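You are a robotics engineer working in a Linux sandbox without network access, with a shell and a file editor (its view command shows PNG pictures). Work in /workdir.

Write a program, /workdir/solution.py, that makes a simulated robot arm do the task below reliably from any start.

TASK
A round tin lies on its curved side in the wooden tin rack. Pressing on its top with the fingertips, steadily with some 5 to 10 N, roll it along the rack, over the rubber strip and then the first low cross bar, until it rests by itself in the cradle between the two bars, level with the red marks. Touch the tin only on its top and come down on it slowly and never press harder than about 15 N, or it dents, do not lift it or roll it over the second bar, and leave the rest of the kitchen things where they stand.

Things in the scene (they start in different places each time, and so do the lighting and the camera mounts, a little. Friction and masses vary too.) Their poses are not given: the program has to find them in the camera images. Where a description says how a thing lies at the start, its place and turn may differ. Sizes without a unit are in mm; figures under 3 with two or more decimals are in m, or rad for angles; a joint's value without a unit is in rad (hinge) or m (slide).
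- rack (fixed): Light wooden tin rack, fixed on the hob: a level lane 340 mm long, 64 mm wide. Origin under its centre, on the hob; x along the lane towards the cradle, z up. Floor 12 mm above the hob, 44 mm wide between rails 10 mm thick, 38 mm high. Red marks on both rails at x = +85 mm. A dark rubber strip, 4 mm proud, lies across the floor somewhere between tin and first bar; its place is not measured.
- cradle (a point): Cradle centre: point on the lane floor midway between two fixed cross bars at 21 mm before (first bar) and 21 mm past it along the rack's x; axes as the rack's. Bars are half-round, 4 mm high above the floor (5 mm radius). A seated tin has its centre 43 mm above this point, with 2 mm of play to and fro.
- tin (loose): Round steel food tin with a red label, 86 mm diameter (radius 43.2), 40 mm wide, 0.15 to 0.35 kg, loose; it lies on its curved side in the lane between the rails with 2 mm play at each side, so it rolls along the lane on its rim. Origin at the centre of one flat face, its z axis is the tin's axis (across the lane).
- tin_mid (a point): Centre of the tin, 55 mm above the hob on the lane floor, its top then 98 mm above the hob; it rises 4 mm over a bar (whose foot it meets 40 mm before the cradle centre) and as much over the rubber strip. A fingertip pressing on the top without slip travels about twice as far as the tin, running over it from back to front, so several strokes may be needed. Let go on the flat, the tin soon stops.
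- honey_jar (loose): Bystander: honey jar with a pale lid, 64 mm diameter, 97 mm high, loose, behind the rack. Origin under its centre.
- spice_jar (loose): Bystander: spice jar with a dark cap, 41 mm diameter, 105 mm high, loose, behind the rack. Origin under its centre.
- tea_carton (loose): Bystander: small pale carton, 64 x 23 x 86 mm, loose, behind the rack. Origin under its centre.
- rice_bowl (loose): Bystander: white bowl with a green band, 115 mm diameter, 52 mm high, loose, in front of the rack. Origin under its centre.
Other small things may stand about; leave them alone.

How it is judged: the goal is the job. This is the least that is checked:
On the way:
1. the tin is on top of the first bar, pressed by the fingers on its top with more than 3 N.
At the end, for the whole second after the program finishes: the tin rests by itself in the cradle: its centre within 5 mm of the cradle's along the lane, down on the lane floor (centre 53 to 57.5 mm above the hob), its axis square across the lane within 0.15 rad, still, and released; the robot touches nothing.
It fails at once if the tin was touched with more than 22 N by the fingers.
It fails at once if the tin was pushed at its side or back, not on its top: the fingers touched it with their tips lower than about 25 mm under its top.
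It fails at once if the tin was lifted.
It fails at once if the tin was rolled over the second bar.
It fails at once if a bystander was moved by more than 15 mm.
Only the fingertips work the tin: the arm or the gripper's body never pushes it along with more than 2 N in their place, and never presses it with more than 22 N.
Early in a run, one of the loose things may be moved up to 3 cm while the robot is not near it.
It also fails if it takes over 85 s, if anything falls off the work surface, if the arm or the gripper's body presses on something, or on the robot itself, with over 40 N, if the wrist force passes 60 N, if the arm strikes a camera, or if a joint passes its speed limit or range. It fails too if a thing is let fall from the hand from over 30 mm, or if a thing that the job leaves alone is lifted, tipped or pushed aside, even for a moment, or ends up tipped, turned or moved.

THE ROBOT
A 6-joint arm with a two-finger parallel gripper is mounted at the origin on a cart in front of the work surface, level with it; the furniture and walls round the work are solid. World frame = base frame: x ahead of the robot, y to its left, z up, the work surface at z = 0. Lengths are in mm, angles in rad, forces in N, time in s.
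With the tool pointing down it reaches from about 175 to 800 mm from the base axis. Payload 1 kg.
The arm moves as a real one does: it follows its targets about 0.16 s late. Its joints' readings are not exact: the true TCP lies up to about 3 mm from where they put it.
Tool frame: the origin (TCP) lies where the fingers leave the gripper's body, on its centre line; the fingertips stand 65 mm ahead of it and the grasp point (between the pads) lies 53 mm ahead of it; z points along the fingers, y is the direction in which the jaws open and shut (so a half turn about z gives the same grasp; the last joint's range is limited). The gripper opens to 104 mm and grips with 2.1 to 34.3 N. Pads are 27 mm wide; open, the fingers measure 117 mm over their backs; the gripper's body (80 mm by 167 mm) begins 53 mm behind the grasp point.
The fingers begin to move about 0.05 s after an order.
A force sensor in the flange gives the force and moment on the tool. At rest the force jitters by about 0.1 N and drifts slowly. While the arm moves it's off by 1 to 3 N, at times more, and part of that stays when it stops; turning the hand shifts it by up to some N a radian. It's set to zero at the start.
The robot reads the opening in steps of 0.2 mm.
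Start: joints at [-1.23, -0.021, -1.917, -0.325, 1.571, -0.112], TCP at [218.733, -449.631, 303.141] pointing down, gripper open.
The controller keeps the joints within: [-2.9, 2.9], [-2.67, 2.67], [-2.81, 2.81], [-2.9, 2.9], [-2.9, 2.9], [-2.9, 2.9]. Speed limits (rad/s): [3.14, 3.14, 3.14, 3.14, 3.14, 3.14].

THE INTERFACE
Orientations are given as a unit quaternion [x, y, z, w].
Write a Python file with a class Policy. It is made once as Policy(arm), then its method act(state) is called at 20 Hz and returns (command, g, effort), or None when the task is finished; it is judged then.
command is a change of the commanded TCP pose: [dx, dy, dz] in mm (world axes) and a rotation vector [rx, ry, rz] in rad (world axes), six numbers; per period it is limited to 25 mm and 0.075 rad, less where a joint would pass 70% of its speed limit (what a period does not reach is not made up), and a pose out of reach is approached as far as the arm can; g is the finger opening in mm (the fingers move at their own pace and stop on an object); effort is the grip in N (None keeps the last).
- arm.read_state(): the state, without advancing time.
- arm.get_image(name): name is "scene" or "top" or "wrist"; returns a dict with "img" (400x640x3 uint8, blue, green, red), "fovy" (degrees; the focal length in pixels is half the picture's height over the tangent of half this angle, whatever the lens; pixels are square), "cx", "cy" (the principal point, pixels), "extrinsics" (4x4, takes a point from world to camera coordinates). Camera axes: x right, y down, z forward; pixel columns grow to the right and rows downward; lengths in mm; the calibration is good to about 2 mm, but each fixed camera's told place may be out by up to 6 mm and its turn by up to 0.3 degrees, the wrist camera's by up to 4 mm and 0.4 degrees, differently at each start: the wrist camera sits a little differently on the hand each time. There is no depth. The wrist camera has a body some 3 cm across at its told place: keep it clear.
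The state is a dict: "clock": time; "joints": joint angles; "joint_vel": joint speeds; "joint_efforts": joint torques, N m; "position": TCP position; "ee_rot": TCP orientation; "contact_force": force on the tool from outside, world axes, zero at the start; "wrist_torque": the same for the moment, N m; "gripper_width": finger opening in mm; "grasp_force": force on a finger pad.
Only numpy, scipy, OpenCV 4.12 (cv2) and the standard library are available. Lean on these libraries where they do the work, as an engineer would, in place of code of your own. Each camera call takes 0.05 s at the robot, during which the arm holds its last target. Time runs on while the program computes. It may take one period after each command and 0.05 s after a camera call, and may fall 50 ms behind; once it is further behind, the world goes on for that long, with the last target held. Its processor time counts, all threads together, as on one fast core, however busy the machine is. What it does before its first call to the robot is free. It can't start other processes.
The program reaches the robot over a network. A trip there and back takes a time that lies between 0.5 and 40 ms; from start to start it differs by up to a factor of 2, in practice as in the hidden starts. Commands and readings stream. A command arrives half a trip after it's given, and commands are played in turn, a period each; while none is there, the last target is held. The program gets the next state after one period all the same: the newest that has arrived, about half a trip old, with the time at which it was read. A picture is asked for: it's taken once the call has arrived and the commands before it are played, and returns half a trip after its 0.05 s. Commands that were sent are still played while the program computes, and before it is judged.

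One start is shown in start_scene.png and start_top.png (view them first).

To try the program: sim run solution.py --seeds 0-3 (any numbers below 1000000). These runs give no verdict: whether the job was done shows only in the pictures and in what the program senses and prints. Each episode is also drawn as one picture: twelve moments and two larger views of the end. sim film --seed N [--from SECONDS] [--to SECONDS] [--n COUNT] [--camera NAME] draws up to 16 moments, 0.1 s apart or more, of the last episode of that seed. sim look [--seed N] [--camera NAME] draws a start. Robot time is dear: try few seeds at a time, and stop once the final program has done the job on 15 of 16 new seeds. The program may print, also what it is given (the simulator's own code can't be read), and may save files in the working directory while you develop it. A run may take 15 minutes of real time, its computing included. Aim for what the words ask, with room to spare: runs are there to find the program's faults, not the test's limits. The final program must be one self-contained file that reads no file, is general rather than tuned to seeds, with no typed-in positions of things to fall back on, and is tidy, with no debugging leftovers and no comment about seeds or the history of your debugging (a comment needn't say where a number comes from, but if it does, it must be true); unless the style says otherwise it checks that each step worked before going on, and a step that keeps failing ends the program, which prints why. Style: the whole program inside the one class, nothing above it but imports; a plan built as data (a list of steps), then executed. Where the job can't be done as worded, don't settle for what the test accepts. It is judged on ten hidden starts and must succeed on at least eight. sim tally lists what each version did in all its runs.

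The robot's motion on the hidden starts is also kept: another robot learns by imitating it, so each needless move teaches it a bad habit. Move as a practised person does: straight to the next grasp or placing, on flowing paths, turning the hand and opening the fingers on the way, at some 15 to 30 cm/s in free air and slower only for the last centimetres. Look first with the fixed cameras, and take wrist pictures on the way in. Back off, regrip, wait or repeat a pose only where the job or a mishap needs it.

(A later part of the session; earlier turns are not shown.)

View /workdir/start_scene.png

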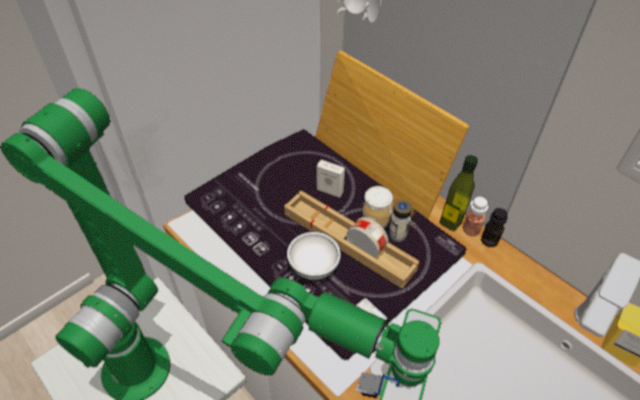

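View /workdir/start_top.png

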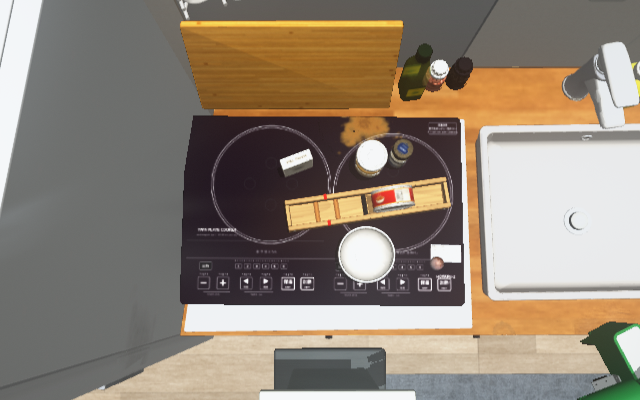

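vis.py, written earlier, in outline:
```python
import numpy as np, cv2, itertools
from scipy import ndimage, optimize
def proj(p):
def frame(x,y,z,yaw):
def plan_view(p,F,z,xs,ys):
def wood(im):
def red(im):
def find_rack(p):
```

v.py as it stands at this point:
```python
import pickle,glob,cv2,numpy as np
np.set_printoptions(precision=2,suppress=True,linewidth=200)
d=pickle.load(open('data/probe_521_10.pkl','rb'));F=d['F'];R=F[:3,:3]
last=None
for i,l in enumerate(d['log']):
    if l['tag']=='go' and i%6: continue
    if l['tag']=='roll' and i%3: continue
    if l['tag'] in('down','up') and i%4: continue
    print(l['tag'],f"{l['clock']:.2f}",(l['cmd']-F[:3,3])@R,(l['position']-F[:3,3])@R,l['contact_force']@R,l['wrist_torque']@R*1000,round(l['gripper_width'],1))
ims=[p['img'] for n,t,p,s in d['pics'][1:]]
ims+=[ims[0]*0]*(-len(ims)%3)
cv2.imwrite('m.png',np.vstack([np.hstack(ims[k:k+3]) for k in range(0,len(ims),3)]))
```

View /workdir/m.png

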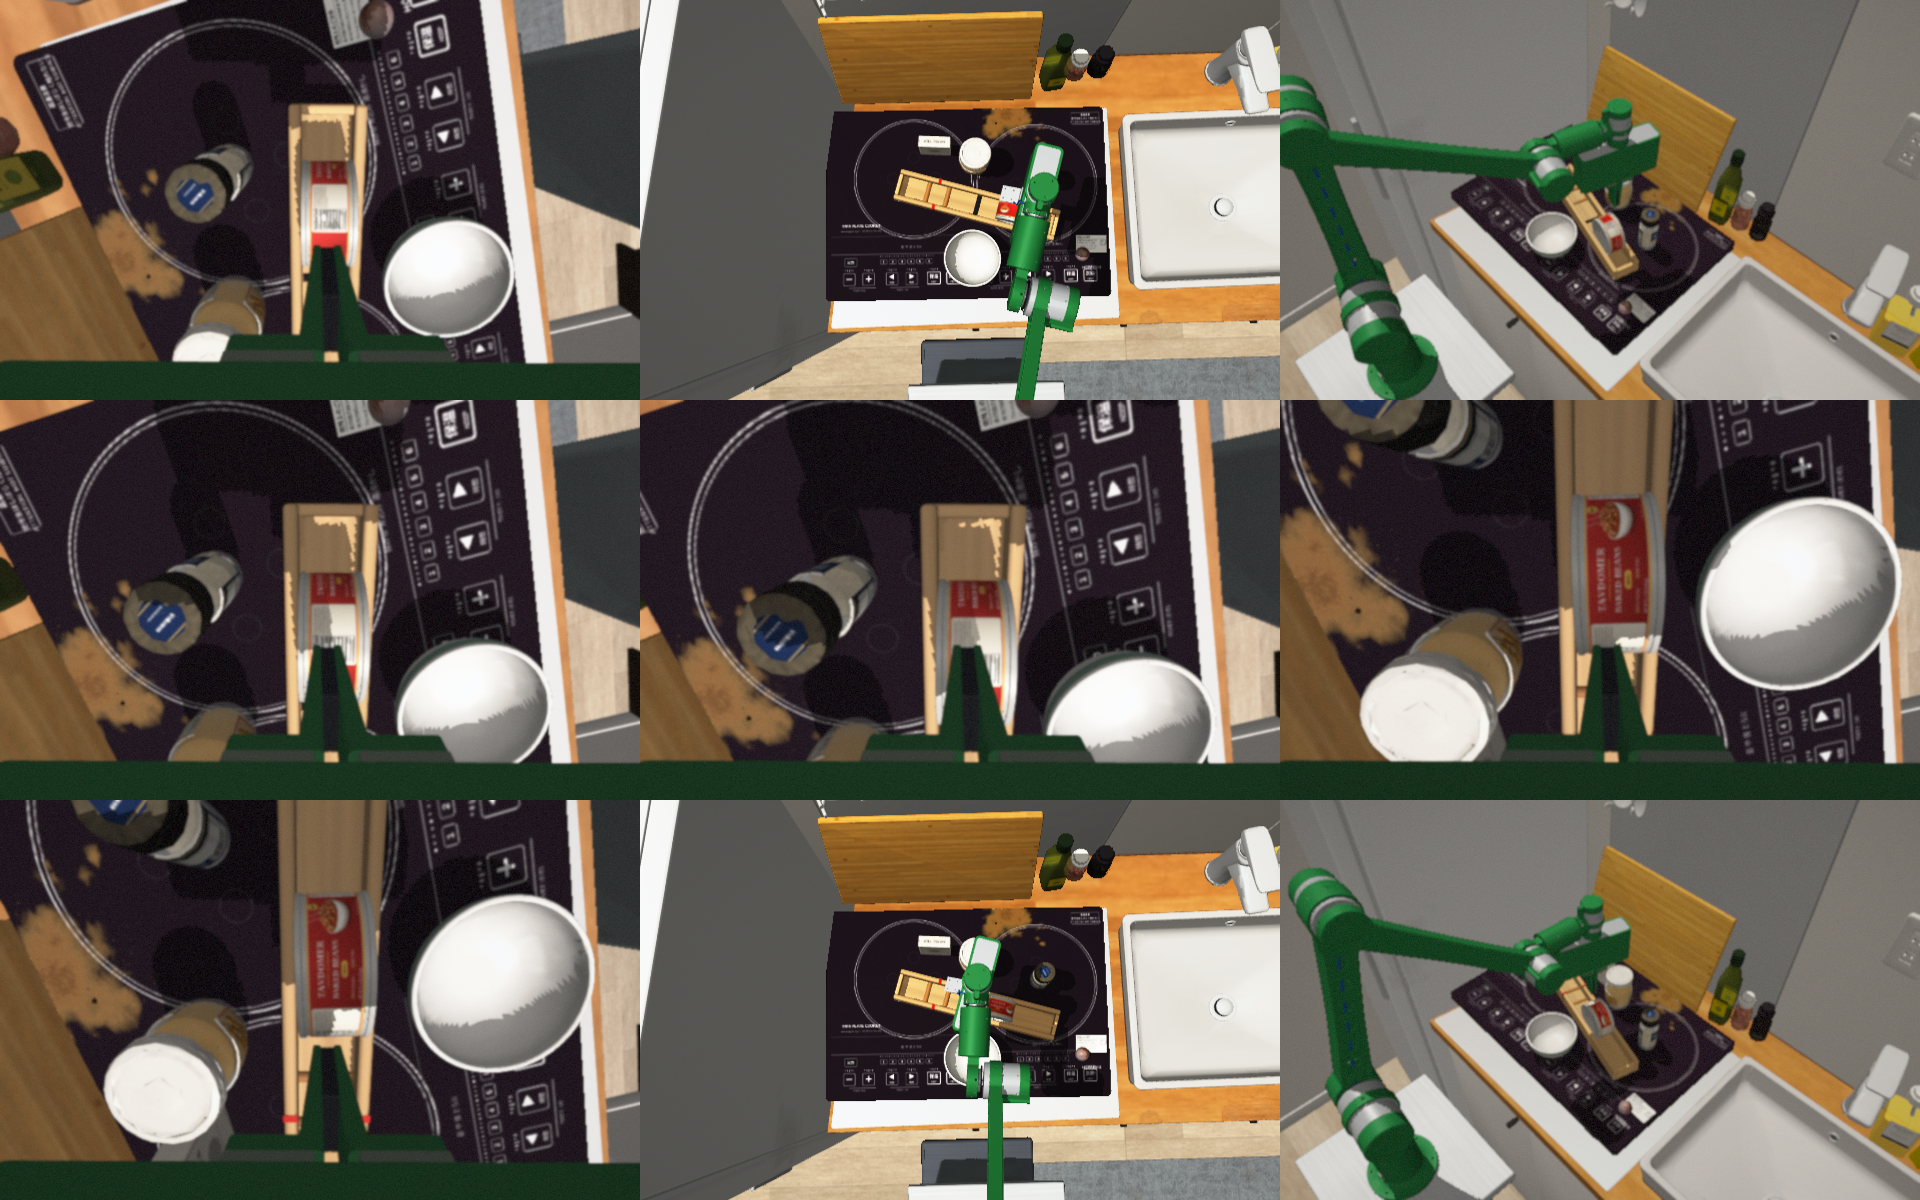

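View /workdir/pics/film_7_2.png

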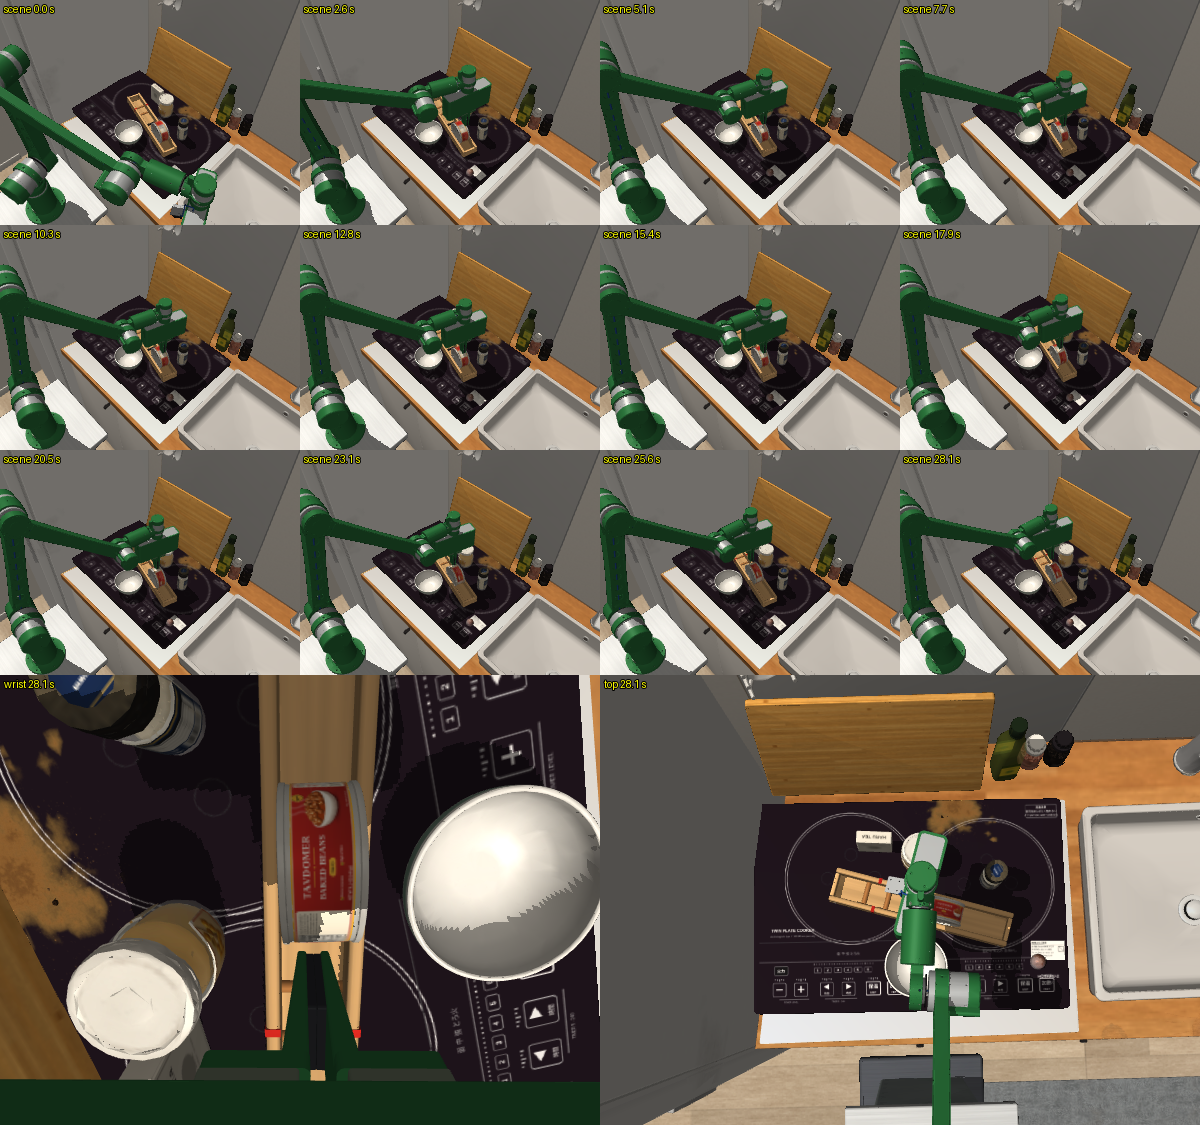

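```bash
cd /workdir; cat > v.py <<'E'
import pickle,glob,cv2,numpy as np
from vis import *
np.set_printoptions(precision=1,suppress=True,linewidth=200)
for f in sorted(glob.glob('data/cap*')):
    d=pickle.load(open(f,'rb'));im=d['wrist']['img'].astype(int);b,g,r=np.moveaxis(im,-1,0)
    m=ndimage.binary_opening((g>r+8)&(g>b+5)&(g>1.4*r),iterations=1)
    l,n=ndimage.label(m);m=l==l[385,320]
    o=[]
    for sl in(slice(0,320),slice(320,640)):
        v,u=np.nonzero(m[:,sl]);o+=[v.min(),u[v<v.min()+3].mean()+sl.start]
    print(np.array(o))
d=pickle.load(open('data/probe_521_10.pkl','rb'))
P=d['pics']
a=cv2.resize(P[-2][2]['img'][100:300,230:430],None,fx=4,fy=4,interpolation=cv2.INTER_CUBIC)
b=cv2.resize(P[-3][2]['img'][200:400,230:430],None,fx=4,fy=4,interpolation=cv2.INTER_CUBIC)
c=cv2.resize(P[0][2]['img'][:,:400],None,fx=2,fy=2,interpolation=cv2.INTER_CUBIC)
cc=pickle.load(open(sorted(glob.glob('data/cap*'))[0],'rb'))
e=cv2.resize(cc['scene']['img'][:,:400],None,fx=2,fy=2,interpolation=cv2.INTER_CUBIC)
cv2.imwrite('m.png',np.vstack([np.hstack([a,b]),np.hstack([c,e])]))
E
python3 v.py
```

View /workdir/m.png

```text
[247.  206.1 247.  447.2]
[243.  203.3 242.  448.6]
[246.  197.8 341.  498.1]
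[252.  194.2 273.  481.5]
[234.  207.  235.  448.7]
[245.  204.6 243.  451.2]
```

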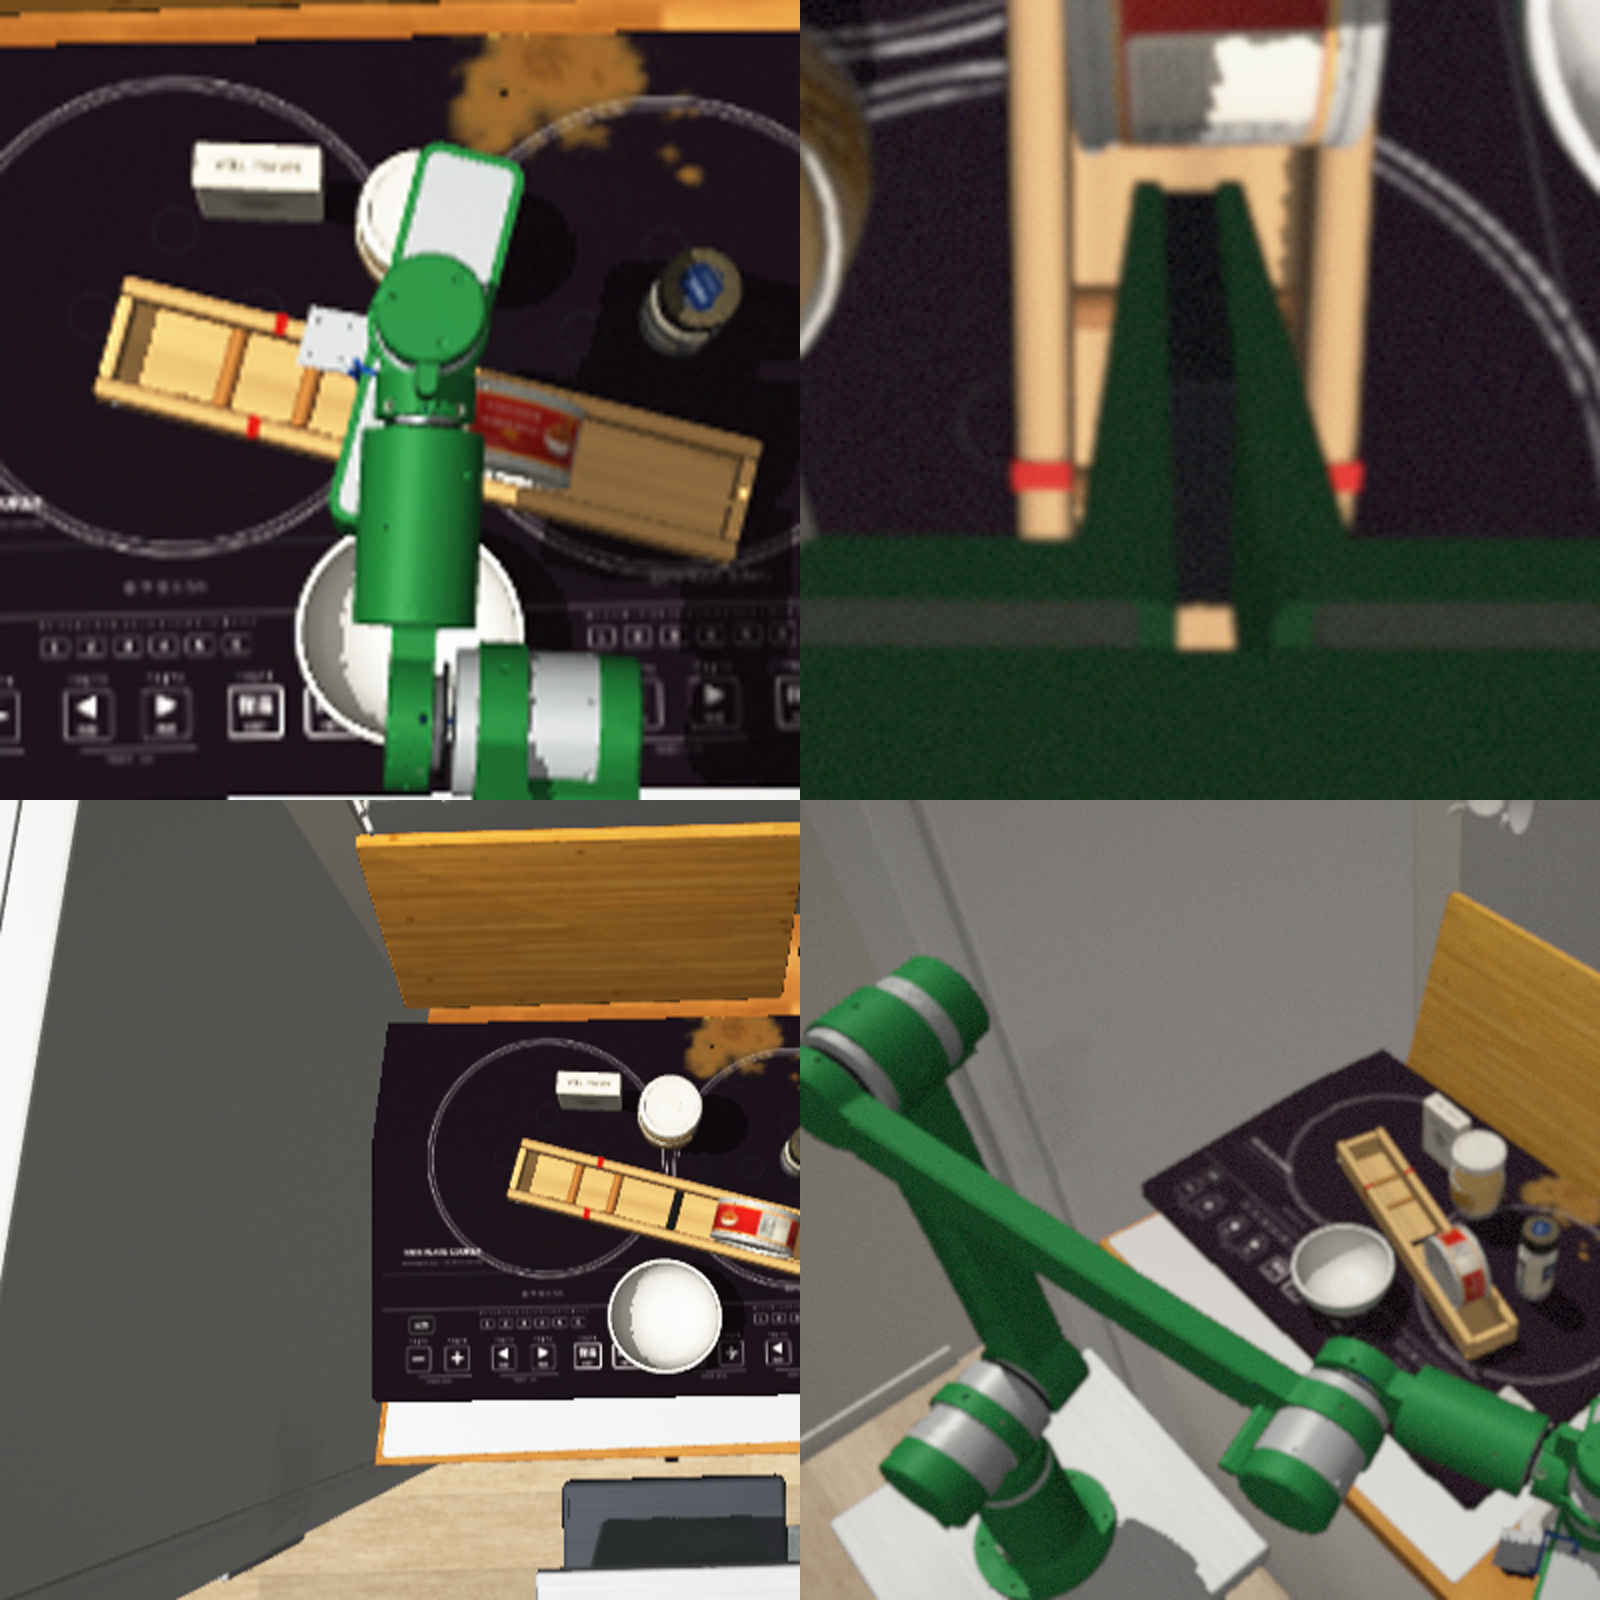

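```bash
cd /workdir; cat > v.py <<'E'
import pickle,glob,cv2,numpy as np
from vis import *
np.set_printoptions(precision=0,suppress=True,linewidth=200)
d=pickle.load(open(sorted(glob.glob('data/cap*'))[0],'rb'))
def bp(p,uv,z):
    H=np.linalg.inv(proj(p)@np.array([[1,0,0],[0,1,0],[0,0,z],[0,0,1.]]));q=H@[*uv,1];return q[:2]/q[2]
for n,pts in(('top',[(188,332),(214,107),(194,112),(186,175),(186,299),(202,103)]),('scene',[(151,221),(171,191),(291,125),(304,130)])):
    for uv in pts:print(n,uv,bp(d[n],uv,0))
for z in (-600,-300,0,300,600):
    print(z,bp(d['top'],(218,332),z),bp(d['top'],(90,400),z),'|',bp(d['scene'],(40,0),z),bp(d['scene'],(167,310),z),'| corner',bp(d['top'],(145,0),z),bp(d['scene'],(305,0),z))
E
python3 v.py
```

```text
top (188, 332) [267. 324.]
top (214, 107) [742. 265.]
top (194, 112) [732. 309.]
top (186, 175) [596. 326.]
top (186, 299) [335. 328.]
top (202, 103) [752. 291.]
scene (151, 221) [239. 283.]
scene (171, 191) [330. 332.]
scene (291, 125) [722. 311.]
scene (304, 130) [734. 270.]
-600 [223. 356.] [ 38. 732.] | [ 874. 2712.] [242. 427.] | corner [1257.  574.] [2017. 1625.]
-300 [244. 309.] [ 87. 628.] | [ 700. 2096.] [186. 239.] | corner [1122.  495.] [1628. 1213.]
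0 [265. 262.] [136. 525.] | [ 526. 1480.] [130.  52.] | corner [988. 415.] [1240.  801.]
300 [287. 215.] [186. 421.] | [352. 865.] [  75. -136.] | corner [854. 335.] [852. 389.]
600 [308. 168.] [235. 318.] | [177. 249.] [  19. -323.] | corner [719. 255.] [464. -23.]
```

```bash
cd /workdir; cat > solution.py <<'E'
import itertools

import cv2
import numpy as np
from scipy import ndimage
from scipy.spatial.transform import Rotation


class Policy:
    """Rolls the tin into the rack's cradle with force-controlled strokes of the closed fingers.

    Places are in the rack's frame unless said otherwise: x along the lane towards the cradle,
    z up from the hob. Units are mm, N and s.
    """

    DT = 0.05

    # Rack and tin.
    RACK_HALF_LENGTH = 170.0
    RACK_HALF_WIDTH = 32.0
    RAIL_TOP = 38.0
    MARK_SPACING = 54.0
    FLOOR = 12.0
    CRADLE = 85.0
    FIRST_BAR = CRADLE - 21.0
    BAR_RADIUS = 5.0
    BUMP_HEIGHT = 4.0           # of the bars and of the strip
    STRIP_HALF_WIDTH = 4.5
    BAR_REACH = 19.2            # the tin rides on a bar while its centre is this near to it
    STRIP_REACH = 23.0          # the same for the strip
    RADIUS = 43.2
    TIN_AXIS = FLOOR + RADIUS
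    TIN_TOP = TIN_AXIS + RADIUS

    # Hand.
    FINGER_LENGTH = 65.0
    TIP_HALF_FLAT = 12.0        # half the flat end of a finger, along the lane
    TIP_EDGE = (10.0, 0.0, 65.0)  # the end of the fingers as the wrist camera sees it, tool frame
    GRIP = 5.0

    # Motion.
    TRAVEL_SPEED = 280.0
    RETURN_SPEED = 160.0
    ACCELERATION = 600.0
    TOUCH_SPEED = 10.0
    ROLL_SPEED = 40.0
    BUMP_SPEED = 24.0
    ROLL_ACCELERATION = 120.0
    LONGEST_STROKE = 72.0       # of the tin; keeps the fingertips within about 32 degrees of its top
    DEEPEST = 16.0              # the fingertips never go further below the tin's top

    # Force control.
    PRESS = 7.3
    PRESS_LIMIT = 15.0
    GAIN_I = 1.3                # mm/s per N
    GAIN_P = 0.12               # mm per N

    MAX_FAILURES = 4
    TIME_LIMIT = 75.0

    def __init__(self, arm):
        self.arm = arm
        self.state = arm.read_state()
        self.target = np.array(self.state["position"], float)   # commanded TCP, world
        self.attitude = Rotation.from_quat(self.state["ee_rot"])
        self.velocity = np.zeros(3)                             # of the command, world
        self.rack = np.eye(4)                                   # rack frame to world
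        self.tin = None                                         # x of the tin's centre
        self.strip = None                                       # least and greatest x its centre may have
        self.camera_shift = None                                # error of the wrist camera's told place
        self.force_zero = np.zeros(3)
        self.top_height = self.TIN_TOP                          # commanded tip height at which the top is met
        self.touch_margin = 7.0
        self.commands = self.execute()

    def act(self, state):
        self.state = state
        command = next(self.commands, None)
        return None if command is None else (command, 0.0, self.GRIP)

    # ------------------------------------------------------------------ plan

    def make_plan(self, arrival):
        """The steps from the tin's present place to the cradle, as a list of (step, arguments)."""
        plan = []
        for stop in self.choose_stops():
            plan += [(arrival, (stop,)), (self.press, (stop,)), (self.roll, (stop,)), (self.release, ())]
            arrival = self.swing_back
        return plan + [(self.confirm, ())]

    def choose_stops(self):
        """Where the strokes end: as few and as even as can be, with the tin let go on the flat only."""
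        last_flat = self.FIRST_BAR - self.BAR_REACH - 3.0
        places = np.arange(last_flat, self.tin + 10.0, -3.0)[::-1]
        clear = self.STRIP_REACH + 3.0
        flat = places[(places < self.strip[0] - clear) | (places > self.strip[1] + clear) | (places == last_flat)]

        def longest(stops):
            return max(b - a for a, b in itertools.pairwise((self.tin, *stops, self.CRADLE)))

        stops = ()
        for count in range(1, min(len(flat), 3) + 1):
            if longest(stops) > self.LONGEST_STROKE:
                stops = min(stops, min(itertools.combinations(flat, count), key=longest), key=longest)
        return [*stops, self.CRADLE]

    def execute(self):
        """Runs the plan. A step returns what went wrong, if anything; the rest is then planned anew."""
        problem = self.survey()
        if problem:
            print("Stopped:", problem)
            return
        plan = self.make_plan(self.reach)
        failures = 0
        while plan:
            step, arguments = plan.pop(0)
            problem = yield from step(*arguments)
            if not problem:
                continue
            failures += 1
            print(f"{step.__name__}: {problem}")
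            yield from self.release()
            if failures > self.MAX_FAILURES or self.state["clock"] > self.TIME_LIMIT:
                print("Stopped: the step keeps failing or time is running out.")
                return
            if self.tin > self.CRADLE + 21.0:
                print("Stopped: the tin is past the cradle.")
                return
            plan = self.make_plan(self.swing_back)
        print("Done: the tin rests in the cradle.")

    # ----------------------------------------------------------------- steps

    def survey(self):
        """Finds rack, tin and strip with the top camera."""
        for _ in range(3):
            picture = self.arm.get_image("top")
            if self.find_rack(picture):
                self.tin = self.find_tin(picture, -self.RACK_HALF_LENGTH, self.CRADLE)
                if self.tin is not None:
                    self.strip = self.find_strip(picture)
                    return None
        return "the top camera does not show the rack with the tin in it"

    def reach(self, stop):
        """Flies in over the tin, closing the fingers and turning the hand, and looks on the way down."""
        x = self.touch_point(stop)[0]
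        yield from self.fly(x, self.TIN_TOP + 55.0, self.TRAVEL_SPEED, within=25.0)
        yield from self.fly(x, self.TIN_TOP + 30.0, self.RETURN_SPEED, within=8.0)
        return (yield from self.check_stroke(stop))

    def swing_back(self, stop):
        """Returns over the tin to the start of the next stroke, and looks on the way."""
        yield from self.fly(self.touch_point(stop)[0], self.top_height + 13.0, self.RETURN_SPEED, within=10.0)
        return (yield from self.check_stroke(stop))

    def check_stroke(self, stop):
        if not (yield from self.look()):
            return "the wrist camera does not show the tin in the lane"
        if not 5.0 < stop - self.tin < self.LONGEST_STROKE + 6.0 and stop != self.choose_stops()[0]:
            return "the tin is not where the plan needs it"
        return None

    def press(self, stop):
        """Comes down slowly on the top of the tin until the fingertips press firmly."""
        x, drop = self.touch_point(stop)
        yield from self.fly(x, self.top_height - drop + self.touch_margin, self.RETURN_SPEED, within=1.0)
        free = []
        while self.tip()[2] > self.top_height - self.DEEPEST - 3.0:
            if len(free) < 7:
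                free.append(self.state["contact_force"])
                self.force_zero = np.median(free, axis=0)
            force = self.force()[2]
            if force > 0.65 * self.PRESS:
                self.top_height = self.tip()[2] + drop + 2.5
                self.touch_margin = 5.0
                return None
            speed = self.TOUCH_SPEED * min(1.0, 1.0 - force / self.PRESS)
            yield self.move([0.0, 0.0, -speed * self.DT])
        return "the fingertips did not meet the tin"

    def roll(self, stop):
        """Follows the path of a fingertip that rolls the tin without slip; the force sets the height."""
        tins, xs, zs, speeds = self.stroke_path(self.tip(self.state["position"])[0], stop)
        x, speed, last_error = xs[0], 0.0, self.force()[2] - self.PRESS
        deadline = self.state["clock"] + 3.0 * (xs[-1] - xs[0]) / self.BUMP_SPEED + 1.0
        while x < xs[-1]:
            force = self.force()
            if force[2] > self.PRESS_LIMIT or abs(force[0]) > self.PRESS + 2.0:
                return "the tin resists too much"
            if self.tip(self.state["position"])[2] < self.top_height - self.DEEPEST:
                return "the fingertips ran off the top of the tin"
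            if self.state["clock"] > deadline:
                return "the force cannot be kept steady"
            error = force[2] - self.PRESS
            wanted = np.interp(x, xs, speeds) * np.interp(abs(error), [1.5, 4.0], [1.0, 0.15])
            wanted = min(wanted, np.sqrt(self.ROLL_ACCELERATION * (xs[-1] - x)) + 3.0)
            speed = min(wanted, speed + self.ROLL_ACCELERATION * self.DT)
            ahead = min(x + speed * self.DT, xs[-1])
            rise = np.interp(ahead, xs, zs) - np.interp(x, xs, zs)
            rise += self.GAIN_I * error * self.DT + self.GAIN_P * (error - last_error)
            yield self.move([ahead - x, 0.0, rise])
            x, last_error = ahead, error
            self.tin = float(np.interp(x, xs, tins))
        return None

    def release(self):
        """Lifts the fingertips straight off the tin."""
        while self.tip()[2] < self.top_height + 7.0:
            speed = min(max(self.velocity[2], 0.0) + 0.3 * self.ACCELERATION * self.DT, self.RETURN_SPEED)
            yield self.move([0.0, 0.0, speed * self.DT])
        return None

    def confirm(self):
        """Rises clear and checks that the tin lies between the bars."""
        yield from self.fly(self.tip()[0], self.top_height + 45.0, self.RETURN_SPEED, within=0.5)
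        if not (yield from self.look()):
            return "the wrist camera does not show the tin in the lane"
        if abs(self.tin - self.CRADLE) > 10.0:
            return f"the tin lies {self.tin - self.CRADLE:+.0f} mm from the cradle"
        return None

    # --------------------------------------------------------- rolling model

    def tip_on_tin(self, arc):
        """Fingertip centre ahead of the tin's centre, and its drop below the tin's top.

        arc is the distance rolled since the middle of the fingertip lay on the very top. The tin
        rolls first along the flat of the tip and then round its edge.
        """
        flat = np.clip(arc, -self.TIP_HALF_FLAT, self.TIP_HALF_FLAT)
        angle = (arc - flat) / self.RADIUS
        return flat + self.RADIUS * np.sin(angle), self.RADIUS * (1.0 - np.cos(angle))

    def touch_point(self, stop):
        """Fingertip x and drop at the start of a stroke that is centred on the tin's top."""
        offset, drop = self.tip_on_tin(-min(stop - self.tin, self.LONGEST_STROKE) / 2.0)
        return self.tin + offset, drop

    def tin_rise(self, x):
        """How far the first bar and the strip (if it was seen) raise a tin whose centre is at x."""
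        def over(distance, radius):
            return np.sqrt(np.maximum(radius ** 2 - distance ** 2, 0.0)) - radius + self.BUMP_HEIGHT

        rise = over(x - self.FIRST_BAR, self.RADIUS + self.BAR_RADIUS)
        if self.strip[0] == self.strip[1]:
            beyond = np.maximum(np.abs(x - self.strip[0]) - self.STRIP_HALF_WIDTH, 0.0)
            rise = np.maximum(rise, over(beyond, self.RADIUS))
        return np.maximum(rise, 0.0)

    def stroke_path(self, tip_x, stop):
        """Samples of a stroke from the present touch: tin x, fingertip x, height and speed."""
        arcs = np.linspace(-60.0, 60.0, 121)
        first_arc = np.interp(tip_x - self.tin, self.tip_on_tin(arcs)[0], arcs)
        tins = np.linspace(self.tin, stop, 100)
        rise = self.tin_rise(tins)
        rolled = np.r_[0.0, np.cumsum(np.hypot(np.diff(tins), np.diff(rise)))]
        offset, drop = self.tip_on_tin(first_arc + rolled)
        near = self.STRIP_REACH + 4.0
        bumpy = (np.abs(tins - np.clip(tins, *self.strip)) < near) | (np.abs(tins - self.FIRST_BAR) < near)
        return tins, tins + offset, rise - drop, np.where(bumpy, self.BUMP_SPEED, self.ROLL_SPEED)

    # ---------------------------------------------------------------- motion

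    def tip(self, tcp=None):
        """The fingertips in the rack's frame, for a TCP position or else the commanded one."""
        tcp = self.target if tcp is None else np.asarray(tcp)
        return (tcp - self.rack[:3, 3]) @ self.rack[:3, :3] - [0.0, 0.0, self.FINGER_LENGTH]

    def force(self):
        """The force on the fingertips, along the rack's axes."""
        return (np.asarray(self.state["contact_force"]) - self.force_zero) @ self.rack[:3, :3]

    def move(self, step, turn=(0.0, 0.0, 0.0)):
        """The command for a step along the rack's axes and a turn about the world's."""
        step = self.rack[:3, :3] @ step
        self.target = self.target + step
        self.velocity = step / self.DT
        self.attitude = Rotation.from_rotvec(turn) * self.attitude
        return np.r_[step, turn]

    def fly(self, x, z, speed, within):
        """Steers the fingertips to a point over the lane; ends `within` of it, so that moves blend.

        The hand turns on the way until it points down with the wrist camera trailing.
        """
        upright = Rotation.from_matrix(self.rack[:3, :3] * [-1.0, 1.0, -1.0])
        while True:
            way = np.array([x, 0.0, z]) - self.tip()
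            distance = np.linalg.norm(way)
            if distance <= within:
                return
            wanted = way / distance * min(speed, np.sqrt(self.ACCELERATION * distance), 0.6 * distance / self.DT)
            velocity = self.velocity @ self.rack[:3, :3]
            change = wanted - velocity
            change *= min(1.0, self.ACCELERATION * self.DT / (np.linalg.norm(change) + 1e-9))
            step = (velocity + change) * self.DT
            share = min(1.0, np.linalg.norm(step) / max(distance - within, 1e-9))
            turn = (upright * self.attitude.inv()).as_rotvec() * share
            yield self.move(step, turn * min(1.0, 0.06 / (np.linalg.norm(turn) + 1e-9)))

    # ---------------------------------------------------------------- vision

    def look(self):
        """Measures lane and tin with the wrist camera. A tin that has strayed is watched until it is still."""
        tolerance = 12.0
        for _ in range(8):
            tin = self.measure(self.arm.get_image("wrist"))
            if tin is not None:
                moved, self.tin, tolerance_used, tolerance = abs(tin - self.tin), tin, tolerance, 1.5
                if moved < tolerance_used:
                    return True
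            for _ in range(4):
                yield self.move(0.4 * self.DT * self.velocity @ self.rack[:3, :3])
        return False

    def measure(self, picture):
        """Corrects the rack's frame from a wrist picture and returns the tin's x, or None."""
        first = self.camera_shift is None
        shift = self.find_camera_shift(picture) if first else self.camera_shift
        if shift is None:
            return None
        extrinsics = np.array(picture["extrinsics"])
        extrinsics[:3, 3] += shift
        picture = dict(picture, extrinsics=extrinsics)
        side = self.find_lane(picture, max(self.tin - 90.0, 15.0 - self.RACK_HALF_LENGTH), self.tin - 10.0)
        if side is None:
            return None
        self.rack = self.rack @ self.frame(0.0, side, 0.0)
        if first:
            end = self.find_rack_end(picture)
            if end is None:
                return None
            self.rack = self.rack @ self.frame(end + self.RACK_HALF_LENGTH, 0.0, 0.0)
            self.camera_shift = shift
        return self.find_tin(picture, self.tin - 75.0, self.tin + 45.0)

    @staticmethod
    def frame(x, y, yaw):
        pose = np.eye(4)
        pose[:3, :3] = Rotation.from_euler("z", yaw).as_matrix()
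        pose[:2, 3] = x, y
        return pose

    @staticmethod
    def intrinsics(picture):
        focal = picture["img"].shape[0] / 2.0 / np.tan(np.radians(picture["fovy"]) / 2.0)
        return np.array([[focal, 0.0, picture["cx"]], [0.0, focal, picture["cy"]], [0.0, 0.0, 1.0]])

    def homography(self, picture, frame, z):
        """Takes (x, y) on the level plane at height z of a frame to pixels."""
        plane = np.array([[1.0, 0.0, 0.0], [0.0, 1.0, 0.0], [0.0, 0.0, z], [0.0, 0.0, 1.0]])
        return self.intrinsics(picture) @ np.asarray(picture["extrinsics"])[:3] @ frame @ plane

    def plan_view(self, picture, z, xs, ys, frame=None):
        """The colours on a grid at height z (rows: y, columns: x) of the rack's or another frame."""
        grid = np.dstack(np.meshgrid(xs, ys)).astype(np.float32)
        homography = self.homography(picture, self.rack if frame is None else frame, z)
        pixels = cv2.perspectiveTransform(grid, homography)
        return cv2.remap(picture["img"], pixels, None, cv2.INTER_LINEAR).astype(np.float32)

    def camera_place(self, picture):
        return np.linalg.inv(np.asarray(picture["extrinsics"]) @ self.rack)[:3, 3]

    @staticmethod
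    def woodness(colours):
        """Near 1 for the rack's wood, lit or shaded; near 0 for hob, strip, steel and label."""
        blue, green, red = np.moveaxis(colours, -1, 0)
        yellow = (green - blue) / (green + blue + 20.0)
        return np.clip((yellow - 0.04) / 0.08, 0.0, 1.0) * np.clip((green / (red + 1.0) - 0.45) / 0.1, 0.0, 1.0)

    def find_rack(self, picture):
        """Sets the rack's frame from the pair of red marks that has wooden rails running through it."""
        blue, green, red = np.moveaxis(picture["img"].astype(np.float32), -1, 0)
        mask = (red > 70.0) & (np.maximum(green, blue) < 0.45 * red)
        _, _, stats, centres = cv2.connectedComponentsWithStats(mask.astype(np.uint8))
        centres = centres[(stats[:, cv2.CC_STAT_AREA] >= 3) & (stats[:, cv2.CC_STAT_AREA] < 50)]
        if len(centres) < 2:
            return False
        to_world = np.linalg.inv(self.homography(picture, np.eye(4), self.RAIL_TOP))
        marks = cv2.perspectiveTransform(centres[None], to_world)[0]
        xs, best = np.arange(-165.0, 166.0, 5.0), 0.0
        for left, right in itertools.permutations(marks, 2):
            across = left - right
            if abs(np.linalg.norm(across) - self.MARK_SPACING) > 7.0:
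                continue
            for yaw in np.arctan2(-across[0], across[1]) + np.radians(np.arange(-6.0, 6.1, 1.0)):
                frame = self.frame(*(left + right) / 2.0, yaw) @ self.frame(-self.CRADLE, 0.0, 0.0)
                wood = self.woodness(self.plan_view(picture, self.RAIL_TOP, xs, [-39, -28, 28, 39], frame))
                score = wood.mean(axis=1) @ [-0.5, 0.5, 0.5, -0.5]
                if score > best:
                    best, self.rack = score, frame
        if best < 0.55:
            return False
        back, front = self.find_lane(picture, -160.0, -60.0), self.find_lane(picture, 60.0, 160.0)
        if back is None or front is None:
            return False
        self.rack = self.rack @ self.frame(0.0, (back + front) / 2.0, (front - back) / 220.0)
        return True

    def find_lane(self, picture, start, end):
        """The y of the middle between the rails' outer edges on a stretch of the lane, or None."""
        ys = np.arange(-60.0, 60.1, 0.5)
        wood = self.woodness(self.plan_view(picture, self.RAIL_TOP, np.arange(start, end, 2.0), ys)).mean(axis=1)
        slope = ndimage.gaussian_filter1d(wood, 5.0, order=1)
        width = int(4 * self.RACK_HALF_WIDTH)
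        score = slope[:-width] - slope[width:]
        return ys[score.argmax()] + self.RACK_HALF_WIDTH if score.max() > 0.06 else None

    def find_rack_end(self, picture):
        """The x of the rack's back end, or None. Seen from behind, its outline is the foot of the end wall."""
        behind = self.camera_place(picture)[0] < -self.RACK_HALF_LENGTH
        xs = np.arange(-25.0, 25.1, 0.5) - self.RACK_HALF_LENGTH
        view = self.plan_view(picture, 0.0 if behind else self.RAIL_TOP, xs, np.arange(-26.0, 27.0, 2.0))
        slope = ndimage.gaussian_filter1d(self.woodness(view).mean(axis=0), 3.0, order=1)
        return xs[slope.argmax()] if slope.max() > 0.05 else None

    def find_tin(self, picture, least, greatest):
        """The x of the tin's centre, from the back edge of its outline against the lane, or None."""
        camera = self.camera_place(picture)
        before, after = 8, 30
        xs = np.arange(max(least - self.RADIUS, -self.RACK_HALF_LENGTH), greatest - self.RADIUS + after, 1.0)
        view = self.plan_view(picture, self.TIN_AXIS, xs, np.arange(-16.0, 17.0, 1.0))
        wood, brightness = self.woodness(view), view.max(axis=2)
        if wood.sum() < 50.0:
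            return None
        dark = 0.4 * np.percentile(brightness[wood > 0.5], 20)
        tin = ((1.0 - wood) * (brightness > dark)).mean(axis=0)
        score = np.correlate(tin, np.r_[np.full(before, -1.0 / before), np.full(after, 1.0 / after)])
        if score.max() < 0.35:
            return None
        edge = xs[score.argmax() + before] - 0.5
        slant = np.arctan2(edge - camera[0], camera[2] - self.TIN_AXIS)
        return float(edge + self.RADIUS / np.cos(slant))

    def find_strip(self, picture):
        """Bounds on the x of the strip's centre: one value if it shows, else the floor under the tin's front."""
        xs = np.arange(self.tin + self.RADIUS - 4.0, self.FIRST_BAR - 8.0, 0.5)
        if len(xs):
            view = self.plan_view(picture, self.FLOOR + self.BUMP_HEIGHT, xs, np.arange(-12.0, 13.0, 2.0))
            brightness = np.median(view.max(axis=2), axis=0)
            dark = xs[brightness < 0.3 * np.percentile(brightness, 80)]
            if len(dark) >= 6:
                centre = dark[-1] - self.STRIP_HALF_WIDTH + 0.5
                return centre, centre
        return self.tin + self.STRIP_REACH, self.tin + self.RADIUS - 1.0

    def find_camera_shift(self, picture):
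        """The shift, in camera axes, that puts the closed fingertips where the wrist picture shows them."""
        state = self.arm.read_state()
        edge = state["position"] + Rotation.from_quat(state["ee_rot"]).apply(self.TIP_EDGE)
        told = (np.asarray(picture["extrinsics"]) @ np.r_[edge, 1.0])[:3]
        return np.zeros(3)
E
cat > dbg_tail.py <<'E'


import pickle
_P=Policy
class _Arm:
    def __init__(s,a,o): s.a=a;s.o=o
    def read_state(s): return s.a.read_state()
    def get_image(s,n):
        p=s.a.get_image(n);s.o.pics.append((n,p,s.a.read_state(),s.o.rack.copy(),s.o.tin));return p
class Policy(_P):
    def __init__(s,arm):
        s.log=[];s.pics=[];s.real=arm;s.meas=[]
        super().__init__(_Arm(arm,s))
    def measure(s,p):
        t=super().measure(p);print(f"t={s.state['clock']:.1f} expected {s.tin:.1f} seen {t and round(t,1)} rack {s.rack[:2,3].round(1)} shift {None if s.camera_shift is None else s.camera_shift.round(1)}");return t
    def choose_stops(s):
        r=super().choose_stops();print('tin',round(s.tin,1),'strip',np.round(s.strip,1),'stops',np.round(r,1),'rack',s.rack[:2,3].round(1));return r
    def act(s,st):
        r=super().act(st)
        g=s.commands.gi_yieldfrom
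        s.log.append(dict(st,cmd=s.tip(),tip=s.tip(st['position']),F=s.force(),tin=s.tin,tag=g.__name__ if g else '',rack=s.rack.copy()))
        if r is None:
            pickle.dump(dict(log=s.log,pics=s.pics,strip=s.strip),open(f'/workdir/data/run_{s.pics[0][1]["extrinsics"][0,3]:.2f}.pkl','wb'))
            print('file',f'run_{s.pics[0][1]["extrinsics"][0,3]:.2f}')
            for k,grp in itertools.groupby(s.log,key=lambda l:l['tag']):
                grp=list(grp)
                if k=='roll':
                    F=np.array([l['F'] for l in grp]);print(f"roll {grp[0]['clock']:.1f}-{grp[-1]['clock']:.1f} Fz {F[3:,2].min():.1f}..{F[:,2].max():.1f} sd {F[:,2].std():.2f} Fx {F[:,0].min():.1f}..{F[:,0].max():.1f} Fy {abs(F[:,1]).max():.1f} lowest tip {min(l['tip'][2] for l in grp):.1f}")
        return r
E
cat > v.py <<'E'
import pickle,glob,cv2,numpy as np
from scipy.spatial.transform import Rotation as R
np.set_printoptions(precision=1,suppress=True,linewidth=200)
d=pickle.load(open('data/probe_521_10.pkl','rb'))
for n,t,p,s in d['pics']:
    if n!='wrist':continue
    print(p.keys())
    T=np.eye(4);T[:3,:3]=R.from_quat(s['ee_rot']).as_matrix();T[:3,3]=s['position']
    print((p['extrinsics']@T@[10,0,65,1]))
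    im=cv2.GaussianBlur(p['img'].astype(np.float32),(0,0),1);g=im[...,1]-np.maximum(im[...,0],im[...,2])
    print(g[243:253:1,312:345:2]);print(im[260,317],im[260,338])
    break
for f in sorted(glob.glob('data/cap*')):
    d=pickle.load(open(f,'rb'));print(d['wrist']['img'][375:390,300:340].mean((0,1)),d['wrist']['img'][335:345,100:110].mean((0,1)))
E
python3 v.py
```

```text
dict_keys(['img', 'fovy', 'cx', 'cy', 'extrinsics'])
[  5.3  22.1 162.    1. ]
[[-135.1 -156.  -154.4 -156.1 -162.3 -165.4 -165.2 -164.1 -163.  -161.8 -158.6 -149.  -140.2 -138.2 -143.3 -149.  -145.3]
 [-129.2 -133.  -123.2 -127.9 -148.3 -160.9 -162.1 -160.9 -159.8 -158.3 -151.9 -129.8 -108.8 -107.6 -124.4 -143.1 -142.4]
 [-118.8  -95.8  -72.9  -81.6 -121.3 -148.8 -152.8 -151.9 -150.2 -148.  -137.2  -99.   -63.6  -62.5  -95.4 -134.  -139.7]
 [-106.   -57.1  -22.2  -32.7  -84.3 -123.3 -130.5 -130.6 -128.  -124.8 -111.   -62.3  -19.4  -18.5  -63.2 -122.5 -137. ]
 [ -93.2  -29.6    9.5    1.6  -45.5  -85.5  -94.1  -95.6  -92.8  -88.1  -74.5  -27.9    9.4    9.3  -37.6 -111.2 -134.3]
 [ -82.5  -14.1   20.4   18.4  -13.3  -45.1  -52.7  -54.9  -53.   -48.3  -37.1   -2.1   20.5   21.3  -20.8 -100.8 -131.3]
 [ -75.1   -5.5   20.7   20.4    6.9  -15.2  -20.4  -22.   -21.6  -18.9  -10.5   12.6   20.9   22.1   -9.   -89.8 -127.4]
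 [ -69.8   -0.2   20.9   20.9   12.2   -0.5   -4.5   -5.1   -6.    -4.7    1.5   13.4   21.1   22.1    0.1  -77.8 -123.1]
 [ -64.8    3.6   20.9   20.9   12.4    0.7   -4.9   -3.5   -2.5   -1.6    1.6   13.1   21.    21.9    7.3  -65.2 -118.3]
 [ -58.6    6.8   20.7   20.4   12.6    0.9   -5.6   -3.6   -2.5   -2.7    0.9   13.1   20.3   21.5   13.   -52.3 -112. ]]
[30.  51.7 22.8] [30.8 51.8 23.9]
[22.6 39.9 16.7] [22.6 39.9 16.6]
[28.4 48.2 22.3] [28.4 48.  22. ]
[31.7 56.4 24.8] [25.4 45.4 19.1]
[24.6 42.6 19.2] [33.9 45.5 32.3]
[25.4 45.  19.1] [26.8 44.5 21.4]
[24.5 44.4 17.3] [22.9 40.9 16.2]
```

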